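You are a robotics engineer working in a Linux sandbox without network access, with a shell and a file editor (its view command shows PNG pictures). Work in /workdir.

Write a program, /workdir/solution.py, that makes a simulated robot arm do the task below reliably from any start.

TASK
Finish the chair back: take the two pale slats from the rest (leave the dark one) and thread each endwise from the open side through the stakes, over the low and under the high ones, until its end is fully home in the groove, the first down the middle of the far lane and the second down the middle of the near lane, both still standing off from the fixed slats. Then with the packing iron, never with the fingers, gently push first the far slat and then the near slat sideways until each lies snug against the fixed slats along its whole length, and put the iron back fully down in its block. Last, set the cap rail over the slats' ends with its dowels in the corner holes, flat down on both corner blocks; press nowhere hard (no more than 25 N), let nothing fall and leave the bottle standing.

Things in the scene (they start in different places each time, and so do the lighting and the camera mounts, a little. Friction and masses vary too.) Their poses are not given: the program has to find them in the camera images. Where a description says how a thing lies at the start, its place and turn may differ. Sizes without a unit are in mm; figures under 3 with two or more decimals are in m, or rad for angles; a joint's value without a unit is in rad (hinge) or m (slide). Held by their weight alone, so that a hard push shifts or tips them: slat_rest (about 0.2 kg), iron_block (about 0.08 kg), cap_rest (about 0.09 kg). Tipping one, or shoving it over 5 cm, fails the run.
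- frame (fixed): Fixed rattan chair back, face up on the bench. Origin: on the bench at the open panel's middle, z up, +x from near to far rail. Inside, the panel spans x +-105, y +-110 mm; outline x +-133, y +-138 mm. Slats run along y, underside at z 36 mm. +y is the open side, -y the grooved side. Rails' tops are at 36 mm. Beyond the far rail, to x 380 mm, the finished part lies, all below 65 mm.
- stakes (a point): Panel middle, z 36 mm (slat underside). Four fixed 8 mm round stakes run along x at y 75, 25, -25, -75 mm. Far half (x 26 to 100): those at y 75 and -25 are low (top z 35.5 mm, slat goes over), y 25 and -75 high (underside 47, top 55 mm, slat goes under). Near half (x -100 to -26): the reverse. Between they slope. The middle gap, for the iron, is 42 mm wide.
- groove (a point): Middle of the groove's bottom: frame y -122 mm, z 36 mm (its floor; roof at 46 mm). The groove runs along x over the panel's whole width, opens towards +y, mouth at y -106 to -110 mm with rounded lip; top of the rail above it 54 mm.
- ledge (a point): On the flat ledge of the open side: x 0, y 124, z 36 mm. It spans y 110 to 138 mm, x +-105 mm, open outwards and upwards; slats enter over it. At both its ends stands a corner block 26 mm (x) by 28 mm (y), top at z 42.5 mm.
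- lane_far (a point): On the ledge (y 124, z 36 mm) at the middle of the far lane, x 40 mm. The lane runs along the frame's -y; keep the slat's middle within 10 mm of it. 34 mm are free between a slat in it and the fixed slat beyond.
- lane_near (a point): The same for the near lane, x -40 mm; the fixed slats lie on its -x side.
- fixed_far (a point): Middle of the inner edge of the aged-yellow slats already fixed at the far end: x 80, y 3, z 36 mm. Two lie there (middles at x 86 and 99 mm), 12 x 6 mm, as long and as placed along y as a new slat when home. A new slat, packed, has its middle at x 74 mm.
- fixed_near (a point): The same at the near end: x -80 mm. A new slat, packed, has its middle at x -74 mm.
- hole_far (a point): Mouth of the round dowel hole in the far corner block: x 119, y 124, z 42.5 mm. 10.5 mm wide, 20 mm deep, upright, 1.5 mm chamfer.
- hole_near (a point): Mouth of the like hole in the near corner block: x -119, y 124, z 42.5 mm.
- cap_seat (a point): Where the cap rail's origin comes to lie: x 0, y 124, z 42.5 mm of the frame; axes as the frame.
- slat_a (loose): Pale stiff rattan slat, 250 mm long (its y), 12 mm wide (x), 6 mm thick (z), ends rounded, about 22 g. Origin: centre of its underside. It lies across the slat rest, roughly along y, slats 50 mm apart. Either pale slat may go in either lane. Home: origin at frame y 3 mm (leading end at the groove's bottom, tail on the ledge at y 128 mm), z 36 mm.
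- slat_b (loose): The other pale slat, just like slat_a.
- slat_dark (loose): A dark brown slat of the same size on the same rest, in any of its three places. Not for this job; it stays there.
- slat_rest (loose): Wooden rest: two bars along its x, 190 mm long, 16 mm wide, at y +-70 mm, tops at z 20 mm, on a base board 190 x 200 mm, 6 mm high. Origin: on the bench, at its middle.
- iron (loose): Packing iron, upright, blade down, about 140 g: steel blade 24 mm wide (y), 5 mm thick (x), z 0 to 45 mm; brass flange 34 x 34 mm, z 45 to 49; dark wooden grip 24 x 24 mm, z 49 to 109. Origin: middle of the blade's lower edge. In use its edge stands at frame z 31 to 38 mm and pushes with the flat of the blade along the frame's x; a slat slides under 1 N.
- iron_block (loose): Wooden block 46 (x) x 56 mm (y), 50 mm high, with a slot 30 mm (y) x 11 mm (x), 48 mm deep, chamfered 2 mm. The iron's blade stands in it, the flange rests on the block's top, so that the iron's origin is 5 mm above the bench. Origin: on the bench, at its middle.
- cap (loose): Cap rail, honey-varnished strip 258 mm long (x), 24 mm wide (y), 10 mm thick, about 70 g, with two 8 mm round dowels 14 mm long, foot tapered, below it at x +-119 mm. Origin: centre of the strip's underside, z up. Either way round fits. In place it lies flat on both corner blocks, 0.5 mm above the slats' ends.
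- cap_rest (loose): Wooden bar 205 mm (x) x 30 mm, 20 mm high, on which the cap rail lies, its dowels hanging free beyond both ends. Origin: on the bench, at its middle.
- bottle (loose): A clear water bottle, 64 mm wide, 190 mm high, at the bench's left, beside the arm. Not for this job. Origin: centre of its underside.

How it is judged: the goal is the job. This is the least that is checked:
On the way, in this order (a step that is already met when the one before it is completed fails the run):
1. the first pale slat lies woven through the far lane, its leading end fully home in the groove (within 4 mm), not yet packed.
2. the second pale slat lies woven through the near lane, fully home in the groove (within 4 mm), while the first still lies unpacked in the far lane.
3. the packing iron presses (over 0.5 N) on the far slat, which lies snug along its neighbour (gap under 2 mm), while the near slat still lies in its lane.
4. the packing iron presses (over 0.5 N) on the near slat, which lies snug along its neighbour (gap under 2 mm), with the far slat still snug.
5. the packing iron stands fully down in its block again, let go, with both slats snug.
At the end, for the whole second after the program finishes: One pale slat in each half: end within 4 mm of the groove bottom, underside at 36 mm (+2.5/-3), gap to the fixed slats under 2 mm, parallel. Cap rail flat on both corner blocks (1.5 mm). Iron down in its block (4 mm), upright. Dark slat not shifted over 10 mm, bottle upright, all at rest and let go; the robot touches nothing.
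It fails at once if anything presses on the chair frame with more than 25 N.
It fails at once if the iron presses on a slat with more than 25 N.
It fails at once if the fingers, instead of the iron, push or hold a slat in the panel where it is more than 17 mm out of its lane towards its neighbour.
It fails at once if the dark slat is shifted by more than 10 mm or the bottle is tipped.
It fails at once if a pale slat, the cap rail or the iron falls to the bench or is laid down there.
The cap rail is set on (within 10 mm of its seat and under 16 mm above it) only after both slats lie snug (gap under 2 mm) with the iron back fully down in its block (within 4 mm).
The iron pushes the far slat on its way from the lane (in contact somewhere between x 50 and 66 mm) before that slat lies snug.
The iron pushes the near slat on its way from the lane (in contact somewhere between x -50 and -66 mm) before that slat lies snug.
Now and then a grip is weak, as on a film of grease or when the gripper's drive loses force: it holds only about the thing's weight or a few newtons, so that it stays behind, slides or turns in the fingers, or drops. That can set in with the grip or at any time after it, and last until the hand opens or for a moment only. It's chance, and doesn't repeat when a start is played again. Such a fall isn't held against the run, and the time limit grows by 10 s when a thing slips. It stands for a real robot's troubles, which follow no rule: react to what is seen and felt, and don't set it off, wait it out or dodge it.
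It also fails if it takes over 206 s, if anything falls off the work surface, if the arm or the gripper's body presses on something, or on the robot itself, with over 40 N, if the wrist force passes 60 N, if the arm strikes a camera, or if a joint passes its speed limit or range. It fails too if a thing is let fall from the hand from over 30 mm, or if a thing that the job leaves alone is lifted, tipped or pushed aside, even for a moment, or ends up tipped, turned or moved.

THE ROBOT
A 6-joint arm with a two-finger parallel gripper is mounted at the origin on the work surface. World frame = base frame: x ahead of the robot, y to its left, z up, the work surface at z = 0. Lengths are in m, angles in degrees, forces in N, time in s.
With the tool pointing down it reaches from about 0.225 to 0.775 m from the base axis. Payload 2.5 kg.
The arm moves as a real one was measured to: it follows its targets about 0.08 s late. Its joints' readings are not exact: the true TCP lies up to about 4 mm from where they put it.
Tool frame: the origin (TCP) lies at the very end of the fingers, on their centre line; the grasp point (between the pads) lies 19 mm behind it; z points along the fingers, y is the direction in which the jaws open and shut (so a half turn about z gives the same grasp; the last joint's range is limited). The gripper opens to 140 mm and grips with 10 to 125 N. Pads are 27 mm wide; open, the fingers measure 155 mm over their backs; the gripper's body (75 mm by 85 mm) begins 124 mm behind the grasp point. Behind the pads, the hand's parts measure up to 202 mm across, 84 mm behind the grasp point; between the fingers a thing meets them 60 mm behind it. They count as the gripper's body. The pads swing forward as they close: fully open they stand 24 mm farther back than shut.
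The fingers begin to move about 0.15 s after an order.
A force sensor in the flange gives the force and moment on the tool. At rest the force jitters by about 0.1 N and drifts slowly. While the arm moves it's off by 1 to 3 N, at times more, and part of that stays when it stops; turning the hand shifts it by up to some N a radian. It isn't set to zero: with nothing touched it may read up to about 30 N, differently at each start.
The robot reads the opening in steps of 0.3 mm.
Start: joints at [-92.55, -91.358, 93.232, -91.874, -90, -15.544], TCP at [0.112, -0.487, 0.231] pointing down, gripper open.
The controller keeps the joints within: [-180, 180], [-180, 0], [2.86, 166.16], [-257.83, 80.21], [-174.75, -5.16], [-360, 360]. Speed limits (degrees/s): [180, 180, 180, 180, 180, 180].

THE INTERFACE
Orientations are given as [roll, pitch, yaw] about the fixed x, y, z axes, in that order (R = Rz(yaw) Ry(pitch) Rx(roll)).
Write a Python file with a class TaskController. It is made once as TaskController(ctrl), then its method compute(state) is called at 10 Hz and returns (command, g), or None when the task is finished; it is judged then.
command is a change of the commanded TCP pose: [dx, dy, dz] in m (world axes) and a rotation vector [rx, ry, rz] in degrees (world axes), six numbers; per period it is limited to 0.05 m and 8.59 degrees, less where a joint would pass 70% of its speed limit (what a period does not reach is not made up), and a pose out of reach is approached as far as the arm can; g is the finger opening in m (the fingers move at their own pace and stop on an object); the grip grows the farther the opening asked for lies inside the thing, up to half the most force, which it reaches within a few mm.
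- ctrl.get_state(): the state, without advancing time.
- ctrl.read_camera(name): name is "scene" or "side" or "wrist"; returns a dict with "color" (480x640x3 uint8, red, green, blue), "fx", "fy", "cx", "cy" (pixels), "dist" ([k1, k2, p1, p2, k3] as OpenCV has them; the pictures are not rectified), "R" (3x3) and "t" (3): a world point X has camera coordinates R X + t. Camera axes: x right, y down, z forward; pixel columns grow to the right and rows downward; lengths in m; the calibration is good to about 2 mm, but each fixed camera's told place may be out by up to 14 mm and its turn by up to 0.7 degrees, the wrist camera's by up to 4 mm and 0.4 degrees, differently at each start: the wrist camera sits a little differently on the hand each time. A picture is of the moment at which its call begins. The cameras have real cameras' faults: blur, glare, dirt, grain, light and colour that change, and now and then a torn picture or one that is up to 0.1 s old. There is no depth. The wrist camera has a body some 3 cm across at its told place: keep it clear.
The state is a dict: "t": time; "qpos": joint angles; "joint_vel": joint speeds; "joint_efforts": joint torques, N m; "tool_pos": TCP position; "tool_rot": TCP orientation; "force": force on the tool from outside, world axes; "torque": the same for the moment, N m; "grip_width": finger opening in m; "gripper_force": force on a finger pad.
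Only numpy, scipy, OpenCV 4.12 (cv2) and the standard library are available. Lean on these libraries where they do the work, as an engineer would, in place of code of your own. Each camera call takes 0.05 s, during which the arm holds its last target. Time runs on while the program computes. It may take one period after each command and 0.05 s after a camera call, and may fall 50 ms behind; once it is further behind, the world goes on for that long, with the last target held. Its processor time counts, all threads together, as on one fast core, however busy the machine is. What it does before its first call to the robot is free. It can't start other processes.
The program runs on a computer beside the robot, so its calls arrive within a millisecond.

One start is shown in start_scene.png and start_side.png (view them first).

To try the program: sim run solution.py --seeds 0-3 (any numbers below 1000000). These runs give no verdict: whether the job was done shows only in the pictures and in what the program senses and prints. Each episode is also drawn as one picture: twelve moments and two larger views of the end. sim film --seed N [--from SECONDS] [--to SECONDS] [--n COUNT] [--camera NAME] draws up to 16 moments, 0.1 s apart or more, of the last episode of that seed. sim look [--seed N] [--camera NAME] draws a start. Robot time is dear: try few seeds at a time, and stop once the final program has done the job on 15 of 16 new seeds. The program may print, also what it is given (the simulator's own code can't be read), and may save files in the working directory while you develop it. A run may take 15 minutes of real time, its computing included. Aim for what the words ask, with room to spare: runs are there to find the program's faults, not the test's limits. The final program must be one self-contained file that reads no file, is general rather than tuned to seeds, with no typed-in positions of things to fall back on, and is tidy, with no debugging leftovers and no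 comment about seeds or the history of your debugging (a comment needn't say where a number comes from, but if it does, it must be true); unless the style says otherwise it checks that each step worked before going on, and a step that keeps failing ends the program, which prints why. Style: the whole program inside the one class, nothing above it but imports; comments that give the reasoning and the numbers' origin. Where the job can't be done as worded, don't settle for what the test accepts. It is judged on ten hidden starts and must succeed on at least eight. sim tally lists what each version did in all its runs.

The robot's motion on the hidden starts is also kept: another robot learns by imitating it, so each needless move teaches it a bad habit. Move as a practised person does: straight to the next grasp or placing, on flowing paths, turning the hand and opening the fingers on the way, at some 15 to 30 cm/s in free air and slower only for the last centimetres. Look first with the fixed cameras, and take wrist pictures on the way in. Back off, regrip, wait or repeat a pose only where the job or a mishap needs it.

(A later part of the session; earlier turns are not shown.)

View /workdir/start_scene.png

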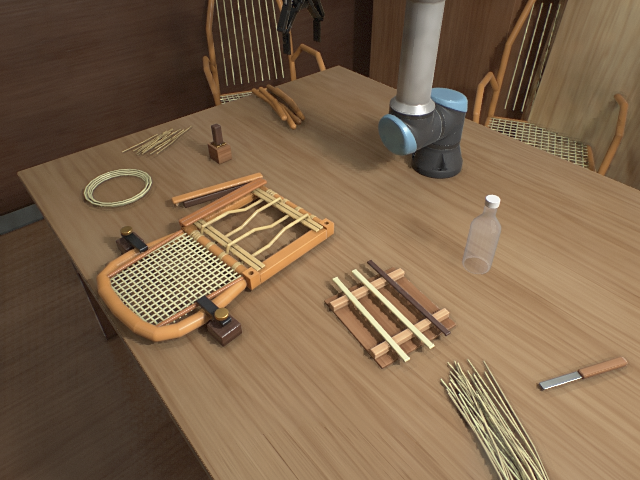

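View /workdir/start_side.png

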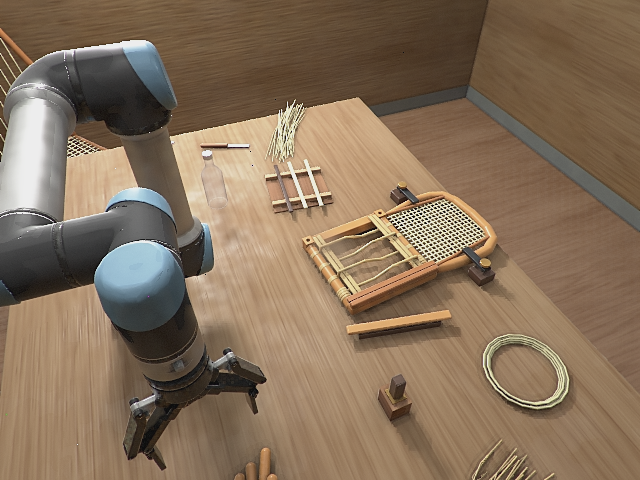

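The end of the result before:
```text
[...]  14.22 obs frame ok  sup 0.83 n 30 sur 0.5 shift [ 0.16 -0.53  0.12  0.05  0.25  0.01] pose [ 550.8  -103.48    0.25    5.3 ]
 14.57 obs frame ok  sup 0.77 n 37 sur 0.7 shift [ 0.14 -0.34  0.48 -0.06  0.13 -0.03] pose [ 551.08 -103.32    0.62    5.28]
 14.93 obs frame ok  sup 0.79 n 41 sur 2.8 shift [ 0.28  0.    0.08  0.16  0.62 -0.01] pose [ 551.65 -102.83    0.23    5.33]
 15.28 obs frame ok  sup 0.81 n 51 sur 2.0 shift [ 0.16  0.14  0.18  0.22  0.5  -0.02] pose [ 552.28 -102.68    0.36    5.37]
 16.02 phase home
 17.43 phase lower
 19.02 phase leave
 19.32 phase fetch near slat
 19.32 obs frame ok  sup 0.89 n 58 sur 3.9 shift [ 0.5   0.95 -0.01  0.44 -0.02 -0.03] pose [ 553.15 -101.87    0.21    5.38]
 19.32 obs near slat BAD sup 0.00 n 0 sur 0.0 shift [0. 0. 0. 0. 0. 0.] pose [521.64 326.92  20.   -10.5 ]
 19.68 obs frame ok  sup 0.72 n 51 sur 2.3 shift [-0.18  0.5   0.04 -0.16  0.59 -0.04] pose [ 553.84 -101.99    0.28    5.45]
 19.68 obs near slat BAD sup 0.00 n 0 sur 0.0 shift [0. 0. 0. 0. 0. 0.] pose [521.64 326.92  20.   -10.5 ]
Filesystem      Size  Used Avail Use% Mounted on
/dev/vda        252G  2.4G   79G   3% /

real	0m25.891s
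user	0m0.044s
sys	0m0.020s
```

```bash
cd /workdir/dev; grep '  \. ' ../data/r1.txt | awk '$1>5.8' | cut -c1-170
```

```text
  5.92   . fetch far slat [127.67 509.18  31.78  -0.03  -0.13 -17.18] F [ -0.85 -16.52  -7.08] M [ 0.01 -0.05  0.14] w 30.1 g 0.0 lag [-0.16 -0.92 -7.21]
  6.03   . fetch far slat [127.57 508.62  27.5   -0.01  -0.09 -17.16] F [ -0.52 -17.12  -7.44] M [-0.01 -0.04  0.15] w 30.1 g 0.0 lag [-0.14 -0.63 -5.38]
  6.12   . fetch far slat [127.42 508.18  23.98  -0.01  -0.04 -17.15] F [ -0.41 -16.8   -7.51] M [ 0.01 -0.04  0.16] w 30.1 g 0.0 lag [-0.06 -0.31 -3.07]
  6.22   . grip     [127.34 507.94  21.82  -0.    -0.01 -17.14] F [ -0.61 -16.65  -7.29] M [-0.01 -0.05  0.15] w 30.1 g 0.0 lag [-0.04 -0.11 -1.31]
  6.33   . grip     [127.29 507.83  20.8    0.01   0.01 -17.13] F [ -0.71 -16.83  -7.48] M [ 0.   -0.06  0.15] w 30.1 g 0.0 lag [ 0.01  0.   -0.29]
  6.42   . grip     [127.28 507.82  20.5    0.01   0.02 -17.12] F [ -0.6  -16.75  -7.18] M [ 0.01 -0.04  0.13] w 20.2 g 0.0 lag [0.04 0.02 0.02]
  6.53   . grip     [127.33 507.82  20.61   0.02   0.01 -17.12] F [ -1.05 -17.46  -6.18] M [-0.13  0.11  0.14] w 9.9 g 26.6 lag [-0.01  0.02 -0.09]
  6.62   . grip     [127.33 507.82  20.61   0.02   0.01 -17.12] F [ -1.08 -16.98  -6.05] M [-0.11  0.11  0.13] w 9.9 g 26.7 lag [-0.01  0.02 -0.1 ]
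  6.72   . grip     [127.33 507.82  20.62   0.02   0.01 -17.12] F [ -1.14 -17.38  -5.95] M [-0.13  0.12  0.13] w 9.9 g 26.7 lag [-0.01  0.02 -0.1 ]
  6.83   . lift     [127.33 507.82  20.62   0.02   0.01 -17.12] F [ -1.24 -17.24  -5.91] M [-0.12  0.13  0.13] w 9.9 g 26.7 lag [ 0.02 -0.04  1.07]
  6.92   . lift     [127.28 507.8   20.88   0.01   0.02 -17.12] F [ -0.67 -16.8   -7.67] M [-0.   -0.03  0.15] w 9.9 g 26.6 lag [ 0.17 -0.23  4.31]
  7.03   . lift     [127.27 507.68  22.56   0.     0.03 -17.12] F [ -0.64 -17.    -7.89] M [ 0.04 -0.07  0.15] w 9.9 g 26.6 lag [ 0.37 -0.51  9.62]
  7.12   . lift     [127.36 507.42  26.92  -0.     0.04 -17.13] F [ -0.81 -16.62  -7.89] M [ 0.02 -0.08  0.15] w 9.9 g 26.6 lag [-1.12 -3.45 13.39]
  7.22   . lift     [127.12 506.22  34.1    0.01   0.03 -17.04] F [ -0.46 -17.08  -8.64] M [ 0.07 -0.09  0.15] w 9.9 g 26.6 lag [ -5.59 -10.85  13.1 ]
  7.33   . lift     [124.86 501.57  41.84   0.02   0.02 -16.54] F [ -0.39 -16.72  -7.56] M [ 0.11 -0.1   0.15] w 9.9 g 26.6 lag [-13.05 -22.83   8.65]
  7.42   . lift     [118.98 490.85  47.88   0.05   0.01 -15.32] F [  0.07 -16.03  -7.37] M [ 0.15 -0.12  0.13] w 9.9 g 26.6 lag [-20.24 -34.09   3.52]
  7.53   . lift     [108.62 473.01  50.74   0.05   0.02 -13.28] F [ -0.28 -16.54  -7.8 ] M [ 0.11 -0.12  0.13] w 9.9 g 26.6 lag [-24.62 -40.9    0.37]
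  7.62   . lift     [ 95.27 450.45  51.51   0.05   0.05 -10.7 ] F [ -0.28 -16.5   -7.8 ] M [ 0.06 -0.09  0.14] w 9.9 g 26.6 lag [-26.01 -42.99  -0.68]
  7.72   . lift     [ 80.6  425.88  51.34   0.06   0.07  -7.87] F [  0.75 -17.02  -7.34] M [ 0.03 -0.06  0.13] w 9.9 g 26.6 lag [-24.43 -40.71  -1.03]
  7.83   . lift     [ 66.34 401.94  51.01   0.07   0.07  -5.13] F [ -0.22 -15.54  -6.41] M [ 0.01 -0.04  0.11] w 9.9 g 26.6 lag [-19.97 -34.3   -1.66]
  7.92   . lift     [ 54.11 381.01  50.35   0.07   0.07  -2.78] F [  0.1  -17.42  -7.04] M [-0.01  0.02  0.09] w 9.9 g 26.6 lag [-12.62 -23.77  -2.63]
  8.03   . lift     [ 45.59 365.43  49.18   0.07   0.06  -1.15] F [  0.09 -16.12  -7.41] M [-0.05  0.04  0.1 ] w 9.9 g 26.6 lag [ -5.7  -13.85  -3.52]
  8.12   . lift     [ 41.36 356.09  47.39   0.06   0.04  -0.33] F [  1.03 -16.84  -7.54] M [-0.03  0.03  0.1 ] w 9.9 g 26.6 lag [-1.44 -7.42 -3.79]
  8.22   . lift     [ 40.02 350.99  45.27   0.04   0.03  -0.05] F [  0.48 -16.44  -7.69] M [-0.    0.    0.08] w 9.9 g 26.6 lag [-0.07 -4.52 -3.21]
  8.32   . lift     [ 39.94 348.14  43.32   0.03   0.02  -0.01] F [  0.68 -16.31  -7.56] M [ 0.02 -0.02  0.09] w 9.9 g 26.6 lag [ 0.03 -2.76 -2.05]
  8.43   . lift     [ 39.9  346.25  41.89   0.02   0.02  -0.01] F [  0.63 -16.55  -7.67] M [ 0.03 -0.04  0.08] w 9.9 g 26.6 lag [ 0.08 -1.24 -0.88]
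  8.53   . lift     [ 39.92 345.32  41.21   0.01   0.01  -0.  ] F [  0.65 -16.3   -7.66] M [ 0.04 -0.02  0.08] w 9.9 g 26.6 lag [ 0.07 -0.31 -0.2 ]
  8.62   . lift     [ 39.94 345.02  40.99   0.     0.01  -0.  ] F [  0.87 -16.53  -7.44] M [ 0.03 -0.02  0.08] w 9.9 g 26.6 lag [ 0.05 -0.02  0.01]
  8.72   . touch    [ 39.97 345.    40.98   0.     0.01  -0.  ] F [  0.76 -16.21  -7.46] M [ 0.05 -0.01  0.08] w 9.9 g 26.6 lag [ 0.03  0.   -0.02]
  8.82   . touch    [ 39.97 345.    40.97   0.     0.     0.  ] F [  0.58 -16.34  -7.36] M [ 0.05 -0.02  0.09] w 9.9 g 26.6 lag [ 0.02 -0.   -0.15]
  8.93   . touch    [ 39.98 345.01  40.9    0.     0.     0.  ] F [  0.43 -16.29  -7.45] M [ 0.05 -0.02  0.09] w 9.9 g 26.6 lag [ 0.02 -0.01 -0.35]
  9.03   . touch    [ 39.98 345.    40.72   0.     0.     0.  ] F [  0.71 -16.37  -7.51] M [ 0.06 -0.03  0.08] w 9.9 g 26.6 lag [ 0.02 -0.   -0.54]
  9.12   . touch    [ 39.98 345.    40.43   0.     0.    -0.  ] F [  0.46 -16.27  -7.43] M [ 0.03 -0.01  0.09] w 9.9 g 26.6 lag [ 0.02 -0.   -0.66]
  9.22   . touch    [ 39.98 345.    40.06   0.     0.     0.  ] F [  0.95 -16.39  -7.32] M [ 0.05 -0.03  0.08] w 9.9 g 26.6 lag [ 0.02 -0.   -0.7 ]
  9.32   . touch    [ 39.98 345.    39.65   0.     0.     0.  ] F [  0.58 -16.3   -7.28] M [ 0.04 -0.02  0.1 ] w 9.9 g 26.6 lag [ 0.02 -0.   -0.7 ]
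  9.43   . touch    [ 39.98 345.    39.25   0.     0.     0.  ] F [  0.57 -16.26  -7.5 ] M [ 0.03 -0.02  0.08] w 9.9 g 26.6 lag [ 0.02 -0.   -0.7 ]
  9.53   . touch    [ 39.97 345.    38.83   0.     0.     0.  ] F [  0.63 -16.55  -7.41] M [ 0.05 -0.03  0.07] w 9.9 g 26.6 lag [ 0.02 -0.   -0.7 ]
  9.62   . touch    [ 39.97 345.    38.42   0.     0.     0.  ] F [  0.8  -16.51  -7.11] M [ 0.04 -0.01  0.09] w 9.9 g 26.6 lag [ 0.02 -0.   -0.7 ]
  9.72   . touch    [ 39.98 345.    38.02   0.     0.     0.  ] F [  0.97 -16.61  -7.3 ] M [ 0.03 -0.02  0.09] w 9.9 g 26.6 lag [ 0.02 -0.   -0.7 ]
  9.82   . touch    [ 39.98 345.    37.61   0.     0.     0.  ] F [  0.62 -16.44  -7.17] M [0.04 0.   0.08] w 9.9 g 26.6 lag [ 0.02 -0.   -0.7 ]
  9.93   . touch    [ 39.98 345.    37.19   0.     0.     0.  ] F [  0.51 -16.42  -7.25] M [ 0.04 -0.02  0.08] w 9.9 g 26.6 lag [ 0.02 -0.   -0.69]
 10.03   . touch    [ 39.98 345.    36.79   0.     0.     0.  ] F [  0.58 -16.56  -7.45] M [ 0.04 -0.04  0.08] w 9.9 g 26.6 lag [ 0.02 -0.   -0.69]
 10.12   . touch    [ 39.97 345.    36.38   0.     0.     0.  ] F [  0.72 -16.47  -7.07] M [ 0.03 -0.03  0.09] w 9.9 g 26.6 lag [ 0.02 -0.   -0.7 ]
 10.22   . touch    [ 39.98 345.    35.97   0.     0.     0.  ] F [  0.84 -16.64  -7.29] M [ 0.04 -0.01  0.1 ] w 9.9 g 26.6 lag [ 0.02 -0.   -0.7 ]
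 10.32   . touch    [ 39.98 345.01  35.57   0.     0.     0.  ] F [  0.83 -16.61  -7.01] M [ 0.03 -0.02  0.09] w 9.9 g 26.6 lag [ 0.02 -0.01 -0.71]
 10.43   . touch    [ 39.99 345.01  35.17   0.     0.     0.  ] F [  0.81 -16.38  -6.87] M [ 0.03 -0.02  0.09] w 9.9 g 26.6 lag [ 0.01 -0.01 -0.71]
 10.53   . touch    [ 39.99 345.01  34.77   0.    -0.     0.  ] F [  0.6  -16.35  -6.85] M [ 0.03 -0.01  0.08] w 9.9 g 26.6 lag [ 0.01 -0.01 -0.72]
 10.62   . touch    [ 40.   345.02  34.38   0.    -0.     0.  ] F [  0.94 -16.35  -6.93] M [0.03 0.01 0.07] w 9.9 g 26.6 lag [-0.01 -0.02 -0.74]
 10.72   . touch    [ 40.01 345.02  33.98   0.    -0.     0.  ] F [  0.77 -16.38  -6.86] M [0.02 0.01 0.09] w 9.9 g 26.7 lag [-0.01 -0.02 -0.75]
 10.82   . touch    [ 40.02 345.02  33.58   0.    -0.01   0.  ] F [  0.7  -16.07  -6.58] M [-0.    0.01  0.07] w 9.9 g 26.7 lag [-0.02 -0.02 -0.76]
 10.93   . touch    [ 40.02 345.02  33.18   0.    -0.01   0.  ] F [  0.93 -16.23  -6.41] M [-0.   -0.    0.07] w 9.9 g 26.7 lag [-0.03 -0.02 -0.73]
 11.03   . touch    [ 40.03 345.02  32.79  -0.    -0.01   0.  ] F [  1.   -16.    -6.32] M [-0.01  0.01  0.07] w 9.9 g 26.7 lag [-0.03 -0.03 -0.61]
 11.12   . touch    [ 40.03 345.02  32.47  -0.    -0.01   0.  ] F [  1.01 -15.98  -6.32] M [-0.01  0.02  0.08] w 9.9 g 26.7 lag [-0.03 -0.02 -0.42]
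 11.22   . touch    [ 40.04 345.02  32.24  -0.    -0.01   0.  ] F [  0.77 -16.16  -6.24] M [-0.03  0.03  0.08] w 9.9 g 26.7 lag [-0.04 -0.02  0.01]
 11.32   . touch    [ 40.04 345.02  32.2   -0.    -0.01   0.  ] F [  1.02 -16.19  -6.24] M [-0.03  0.02  0.09] w 9.9 g 26.7 lag [-0.04 -0.02  0.8 ]
 11.43   . touch    [ 40.   345.02  32.53  -0.    -0.     0.  ] F [  1.02 -16.09  -6.56] M [-0.02  0.03  0.06] w 9.9 g 26.7 lag [-0.   -0.02  1.95]
 11.53   . touch    [ 40.01 345.02  33.45  -0.    -0.     0.  ] F [  0.86 -16.42  -7.03] M [0.01 0.01 0.08] w 9.9 g 26.7 lag [-0.   -0.02  2.77]
 11.62   . touch    [ 40.   345.01  34.94  -0.     0.     0.  ] F [  0.71 -16.64  -7.65] M [ 0.02 -0.01  0.06] w 9.9 g 26.6 lag [ 0.01 -0.01  2.77]
 11.72   . touch    [ 40.   345.01  36.57   0.     0.     0.  ] F [  0.7  -16.89  -7.84] M [ 0.04 -0.03  0.1 ] w 9.9 g 26.6 lag [ 0.01 -0.01  1.88]
 11.82   . touch    [ 40.03 345.01  37.85   0.    -0.     0.  ] F [  0.77 -16.74  -7.97] M [ 0.06 -0.02  0.08] w 9.9 g 26.6 lag [-0.02 -0.01  0.85]
 11.93   . touch    [ 40.02 345.01  38.49   0.    -0.     0.  ] F [  0.8  -16.83  -7.9 ] M [ 0.05 -0.02  0.09] w 9.9 g 26.6 lag [-0.02 -0.01  0.21]
 12.03   . touch    [ 40.03 345.01  38.69   0.    -0.     0.  ] F [  0.89 -16.94  -8.06] M [ 0.05 -0.02  0.1 ] w 9.9 g 26.6 lag [-0.02 -0.01  0.01]
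 12.12   . thread   [ 39.99 345.    38.68   0.     0.     0.  ] F [  0.99 -16.99  -8.07] M [ 0.05 -0.03  0.09] w 9.9 g 26.6 lag [ 0.01 -0.88  0.02]
 12.28   . thread   [ 39.98 344.74  38.68   0.     0.     0.  ] F [  0.82 -16.73  -8.02] M [ 0.06 -0.03  0.1 ] w 9.9 g 26.6 lag [ 0.02 -3.23  0.02]
 12.38   . thread   [ 39.98 343.39  38.68   0.     0.     0.01] F [  0.67 -16.65  -7.98] M [ 0.07 -0.01  0.08] w 9.9 g 26.6 lag [ 0.02 -7.13  0.02]
 12.47   . thread   [ 39.97 340.08  38.69   0.01   0.     0.01] F [  0.62 -16.04  -7.56] M [ 0.08 -0.02  0.08] w 9.9 g 26.6 lag [  0.03 -10.81   0.02]
 12.62   . thread   [ 39.97 334.16  38.7    0.01   0.01   0.01] F [  0.83 -15.62  -7.51] M [ 0.13 -0.02  0.1 ] w 9.9 g 26.6 lag [  0.02 -12.75   0.01]
 12.72   . thread   [ 39.95 327.31  38.69   0.01   0.01   0.01] F [  0.43 -16.59  -7.37] M [ 0.07 -0.03  0.08] w 9.9 g 26.6 lag [  0.03 -13.77   0.03]
 12.82   . thread   [ 39.96 319.49  38.7    0.01   0.01   0.  ] F [  0.84 -16.19  -7.43] M [ 0.03 -0.03  0.08] w 9.9 g 26.6 lag [  0.02 -13.81   0.02]
 12.97   . thread   [ 39.97 311.16  38.73   0.02   0.01   0.  ] F [  1.15 -15.9   -7.39] M [ 0.13 -0.01  0.09] w 9.9 g 26.6 lag [  0.01 -13.35  -0.01]
 13.07   . thread   [ 39.96 303.77  38.72   0.02   0.01   0.01] F [  0.74 -15.69  -7.59] M [ 0.06 -0.03  0.1 ] w 9.9 g 26.6 lag [  0.02 -13.81   0.  ]
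 13.18   . thread   [ 39.96 295.9   38.71   0.02   0.01   0.  ] F [  0.77 -15.8   -7.42] M [ 0.04 -0.03  0.1 ] w 9.9 g 26.6 lag [  0.02 -13.81   0.01]
 13.32   . thread   [ 39.97 287.56  38.73   0.02   0.01   0.  ] F [  1.23 -15.4   -7.9 ] M [ 0.12 -0.03  0.08] w 9.9 g 26.6 lag [  0.02 -13.34  -0.01]
 13.43   . thread   [ 39.96 280.17  38.71   0.02   0.01   0.01] F [  1.01 -16.44  -8.02] M [ 0.05 -0.03  0.08] w 9.9 g 26.6 lag [  0.02 -13.82   0.  ]
 13.53   . thread   [ 39.97 272.3   38.71   0.02   0.01   0.  ] F [  0.93 -16.33  -8.27] M [ 0.06 -0.02  0.1 ] w 9.9 g 26.6 lag [  0.02 -13.81   0.01]
 13.68   . thread   [ 39.96 263.97  38.72   0.02   0.01   0.  ] F [  0.87 -15.94  -7.61] M [ 0.12 -0.01  0.11] w 9.9 g 26.6 lag [  0.02 -13.35  -0.01]
 13.78   . thread   [ 39.96 256.58  38.71   0.02   0.01   0.01] F [  1.16 -16.4   -7.83] M [ 0.07 -0.02  0.1 ] w 9.9 g 26.6 lag [  0.02 -13.83   0.  ]
 13.88   . thread   [ 40.57 249.91  38.62   0.07   0.02  -0.04] F [  1.13 -16.45  -7.62] M [ 0.05 -0.02  0.08] w 9.9 g 26.6 lag [  0.01 -13.85   0.01]
 14.03   . thread   [ 40.57 241.57  38.62   0.08   0.02  -0.04] F [  0.79 -16.03  -7.91] M [ 0.15 -0.02  0.09] w 9.9 g 26.6 lag [ -0.   -13.45   0.01]
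 14.12   . thread   [ 40.57 234.11  38.62   0.06   0.02  -0.03] F [  0.96 -16.12  -7.64] M [ 0.06 -0.02  0.09] w 9.9 g 26.6 lag [ -0.02 -14.     0.02]
 14.22   . thread   [ 40.48 226.27  38.63   0.06  -0.02  -0.03] F [  0.69 -16.27  -6.97] M [ 0.06 -0.02  0.09] w 9.9 g 26.6 lag [ -0.06 -14.03   0.02]
 14.38   . thread   [ 40.45 217.81  38.65   0.05  -0.03  -0.02] F [  0.45 -15.68  -7.38] M [ 0.13 -0.02  0.09] w 9.9 g 26.6 lag [ -0.1  -13.55   0.01]
 14.47   . thread   [ 40.39 210.3   38.64   0.03  -0.03  -0.02] F [  0.5  -15.61  -7.92] M [ 0.07 -0.03  0.09] w 9.9 g 26.6 lag [ -0.12 -14.     0.01]
 14.57   . thread   [ 40.23 202.35  38.61   0.06  -0.05  -0.01] F [  0.66 -15.71  -7.72] M [ 0.05 -0.03  0.08] w 9.9 g 26.6 lag [ -0.15 -13.98   0.01]
 14.72   . thread   [ 40.14 193.91  38.61   0.06  -0.04  -0.02] F [  0.72 -15.79  -7.55] M [ 0.12 -0.04  0.08] w 9.9 g 26.6 lag [ -0.15 -13.52   0.02]
 14.82   . thread   [ 40.05 186.42  38.61   0.05  -0.03  -0.02] F [  1.   -16.47  -7.46] M [ 0.07 -0.02  0.09] w 9.9 g 26.6 lag [ -0.16 -14.01   0.04]
 14.93   . thread   [ 39.77 178.47  38.67   0.04  -0.09  -0.02] F [  0.58 -16.52  -7.61] M [ 0.03 -0.04  0.08] w 9.9 g 26.6 lag [ -0.18 -13.99   0.03]
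 15.07   . thread   [ 39.66 170.02  38.68   0.04  -0.08  -0.03] F [  1.1  -15.86  -7.5 ] M [ 0.12 -0.03  0.1 ] w 9.9 g 26.6 lag [ -0.15 -13.48   0.01]
 15.18   . thread   [ 39.57 162.54  38.68   0.02  -0.07  -0.03] F [  0.82 -16.33  -7.97] M [ 0.06 -0.02  0.09] w 9.9 g 26.6 lag [ -0.14 -13.92  -0.01]
 15.28   . thread   [ 39.35 154.61  38.68   0.02  -0.09  -0.04] F [  0.46 -15.75  -8.03] M [ 0.05 -0.03  0.09] w 9.9 g 26.6 lag [ -0.08 -13.9   -0.01]
 15.43   . thread   [ 39.28 146.21  38.66   0.02  -0.07  -0.05] F [  0.94 -16.2   -7.12] M [ 0.13 -0.04  0.09] w 9.9 g 26.6 lag [  0.04 -13.43   0.  ]
 15.53   . thread   [ 39.29 138.76  38.65   0.01  -0.05  -0.04] F [  0.49 -15.85  -7.65] M [ 0.07 -0.01  0.08] w 9.9 g 26.6 lag [  0.16 -13.91   0.01]
 15.62   . thread   [ 39.35 130.83  38.64   0.01  -0.03  -0.05] F [  0.34 -16.27  -7.91] M [ 0.07 -0.03  0.1 ] w 9.9 g 26.6 lag [  0.28 -13.11   0.03]
 15.72   . thread   [ 39.5  123.14  38.64   0.01  -0.02  -0.04] F [  0.64 -16.32  -8.  ] M [ 0.04 -0.03  0.1 ] w 9.9 g 26.6 lag [  0.34 -10.96   0.04]
 15.82   . thread   [ 39.67 116.44  38.64   0.01  -0.01  -0.03] F [  0.73 -16.14  -8.07] M [ 0.05 -0.04  0.09] w 9.9 g 26.6 lag [ 0.28 -7.4   0.05]
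 15.93   . thread   [ 39.84 111.53  38.65   0.01  -0.    -0.02] F [  0.71 -16.22  -7.78] M [ 0.02 -0.02  0.08] w 9.9 g 26.6 lag [ 0.16 -4.04  0.04]
 16.02   . home     [ 39.94 108.72  38.66   0.01   0.    -0.01] F [  0.45 -16.43  -7.43] M [ 0.04 -0.03  0.11] w 9.9 g 26.6 lag [ 0.05 -1.96  0.03]
 16.12   . home     [ 39.98 107.34  38.67   0.01   0.    -0.01] F [  0.54 -16.54  -7.67] M [ 0.04 -0.03  0.09] w 9.9 g 26.6 lag [ 0.02 -1.28  0.03]
 16.23   . home     [ 39.98 106.59  38.67   0.01   0.    -0.  ] F [  0.4  -16.25  -7.5 ] M [ 0.06 -0.03  0.08] w 9.9 g 26.6 lag [ 0.02 -1.19  0.03]
 16.32   . home     [ 39.98 105.9   38.68   0.     0.    -0.  ] F [  0.85 -16.2   -7.51] M [ 0.06 -0.03  0.09] w 9.9 g 26.6 lag [ 0.02 -1.14  0.02]
 16.43   . home     [ 39.98 105.25  38.67   0.     0.    -0.  ] F [  0.79 -16.59  -7.67] M [ 0.06 -0.03  0.09] w 9.9 g 26.6 lag [ 0.02 -1.1   0.03]
 16.52   . home     [ 39.98 104.62  38.68   0.     0.    -0.  ] F [  0.61 -16.29  -7.86] M [ 0.06 -0.03  0.09] w 9.9 g 26.6 lag [ 0.02 -1.08  0.02]
 16.62   . home     [ 39.96 104.36  38.63   0.04   0.01   0.01] F [  0.6  -12.89  -7.53] M [1.18 0.   0.06] w 9.9 g 26.6 lag [-0. -0. -0.]
 16.73   . home     [ 39.94 104.46  38.57   0.08   0.01   0.02] F [  0.45 -13.13  -7.4 ] M [ 1.07 -0.03  0.09] w 9.9 g 26.6 lag [ 0.02 -0.1   0.06]
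 16.82   . home     [ 39.93 104.6   38.57   0.07   0.01   0.02] F [  0.47 -14.95  -7.5 ] M [0.55 0.   0.08] w 9.9 g 26.6 lag [ 0.03 -0.24  0.05]
 16.93   . home     [ 39.93 104.6   38.58   0.07   0.01   0.02] F [  0.51 -14.77  -7.56] M [ 0.53 -0.03  0.08] w 9.9 g 26.6 lag [ 0.03 -0.19  0.05]
 17.02   . home     [ 39.93 104.61  38.58   0.07   0.01   0.02] F [  0.43 -14.89  -7.54] M [ 0.5  -0.05  0.07] w 9.9 g 26.6 lag [ 0.02 -0.09  0.05]
 17.12   . home     [ 39.94 104.63  38.59   0.06   0.01   0.02] F [  0.56 -15.13  -7.34] M [ 0.38 -0.04  0.09] w 9.9 g 26.6 lag [0.02 0.06 0.04]
 17.23   . home     [ 39.94 104.68  38.6    0.05   0.01   0.01] F [  0.47 -15.85  -7.6 ] M [ 0.16 -0.05  0.09] w 9.9 g 26.6 lag [0.02 0.13 0.03]
 17.32   . home     [ 39.94 104.74  38.61   0.05   0.01   0.01] F [  0.47 -16.24  -7.64] M [ 0.07 -0.02  0.09] w 9.9 g 26.6 lag [0.02 0.12 0.02]
 17.43   . lower    [ 39.94 104.83  38.61   0.05   0.01   0.01] F [  0.61 -16.33  -7.72] M [ 0.05 -0.02  0.09] w 9.9 g 26.6 lag [ 0.02  0.03 -0.02]
 17.52   . lower    [ 39.94 104.87  38.59   0.05   0.01   0.01] F [  0.8  -16.4   -7.44] M [ 0.06 -0.03  0.08] w 9.9 g 26.6 lag [ 0.02 -0.01 -0.14]
 17.62   . lower    [ 39.94 104.87  38.53   0.05   0.01   0.01] F [  0.51 -16.22  -7.5 ] M [ 0.06 -0.01  0.07] w 9.9 g 26.6 lag [ 0.02 -0.01 -0.34]
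 17.73   . lower    [ 39.94 104.87  38.36   0.05   0.01   0.01] F [  0.64 -16.02  -7.5 ] M [ 0.06 -0.03  0.1 ] w 9.9 g 26.6 lag [ 0.01 -0.01 -0.53]
 17.82   . lower    [ 39.94 104.87  38.07   0.05   0.01   0.01] F [  0.7  -16.14  -7.58] M [ 0.06 -0.01  0.09] w 9.9 g 26.6 lag [ 0.02 -0.01 -0.64]
 17.93   . lower    [ 39.94 104.87  37.71   0.05   0.01   0.01] F [  0.67 -16.27  -7.42] M [ 0.04 -0.03  0.08] w 9.9 g 26.6 lag [ 0.02 -0.01 -0.68]
 18.02   . lower    [ 39.94 104.87  37.31   0.05   0.01   0.01] F [  0.73 -16.25  -7.52] M [ 0.04 -0.04  0.08] w 9.9 g 26.6 lag [ 0.02 -0.01 -0.68]
 18.12   . lower    [ 39.93 104.88  36.91   0.05   0.01   0.01] F [  0.74 -16.46  -7.33] M [ 0.05 -0.04  0.07] w 9.9 g 26.6 lag [ 0.02 -0.02 -0.68]
 18.23   . lower    [ 39.93 104.87  36.51   0.05   0.01   0.01] F [  0.6  -16.58  -7.25] M [ 0.06 -0.02  0.08] w 9.9 g 26.6 lag [ 0.02 -0.01 -0.68]
 18.32   . lower    [ 39.96 104.85  36.19   0.04   0.     0.01] F [ -0.64 -16.39  -3.39] M [0.19 0.42 0.09] w 9.9 g 26.9 lag [-0.  0. -0.]
 18.43   . lower    [ 40.02 104.84  36.2    0.04  -0.01   0.01] F [ -0.49 -16.3   -4.04] M [0.18 0.35 0.09] w 9.9 g 26.9 lag [-0.06  0.01 -0.01]
 18.52   . lower    [ 40.01 104.86  36.28   0.04  -0.01   0.01] F [  0.46 -16.43  -6.04] M [0.1  0.04 0.09] w 9.9 g 26.7 lag [-0.05 -0.   -0.09]
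 18.62   . lower    [ 40.01 104.85  36.27   0.04  -0.01   0.01] F [  0.41 -16.65  -6.16] M [0.1  0.01 0.09] w 9.9 g 26.7 lag [-0.05 -0.   -0.08]
 18.73   . lower    [ 40.01 104.85  36.27   0.04  -0.01   0.01] F [  0.33 -16.46  -6.11] M [0.12 0.03 0.1 ] w 9.9 g 26.7 lag [-0.05  0.   -0.08]
 18.82   . lower    [ 39.97 104.85  36.22   0.04  -0.     0.01] F [  0.78 -16.7   -7.05] M [ 0.03 -0.02  0.09] w 19.8 g 0.0 lag [-0.01 -0.   -0.03]
 18.93   . lower    [ 39.96 104.85  36.19   0.04   0.     0.01] F [  0.77 -16.62  -7.11] M [ 0.03 -0.04  0.08] w 30.1 g 0.0 lag [ 0. -0. -0.]
 19.02   . leave    [ 39.96 104.85  36.19   0.04   0.     0.01] F [  0.53 -16.7   -6.9 ] M [ 0.02 -0.03  0.08] w 30.1 g 0.0 lag [0.01 0.04 1.44]
 19.12   . leave    [ 39.89 104.88  36.59   0.05   0.02   0.01] F [  0.35 -16.93  -7.62] M [ 0.02 -0.02  0.08] w 30.1 g 0.0 lag [0.08 0.14 5.34]
 19.23   . leave    [ 39.85 104.95  38.79   0.05   0.03   0.01] F [  0.91 -16.82  -7.82] M [ 0.02 -0.05  0.1 ] w 30.1 g 0.0 lag [ 0.13  0.32 11.77]
 19.32   . fetch near slat [ 39.5  104.39  44.18   0.01  -0.01   0.01] F [  0.76 -17.09  -8.28] M [ 0.05 -0.03  0.08] w 30.1 g 0.0 lag [-0.14  3.7  16.84]
 19.48   . fetch near slat [ 39.45 105.66  53.62  -0.    -0.01  -0.05] F [  0.6  -17.18  -8.8 ] M [-0.01  0.    0.1 ] w 30.1 g 0.0 lag [-0.94 12.35 17.28]
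 19.57   . fetch near slat [ 39.18 110.88  63.36  -0.02  -0.02  -0.32] F [  1.03 -17.28  -7.77] M [-0.04 -0.05  0.1 ] w 40.0 g 0.0 lag [-2.3  26.55 14.36]
 19.68   . fetch near slat [ 38.27 123.33  72.6   -0.03  -0.08  -0.91] F [ -0.23 -18.4   -6.73] M [-0.1  -0.06  0.07] w 44.0 g 0.0 lag [-3.46 39.79 10.02]
```

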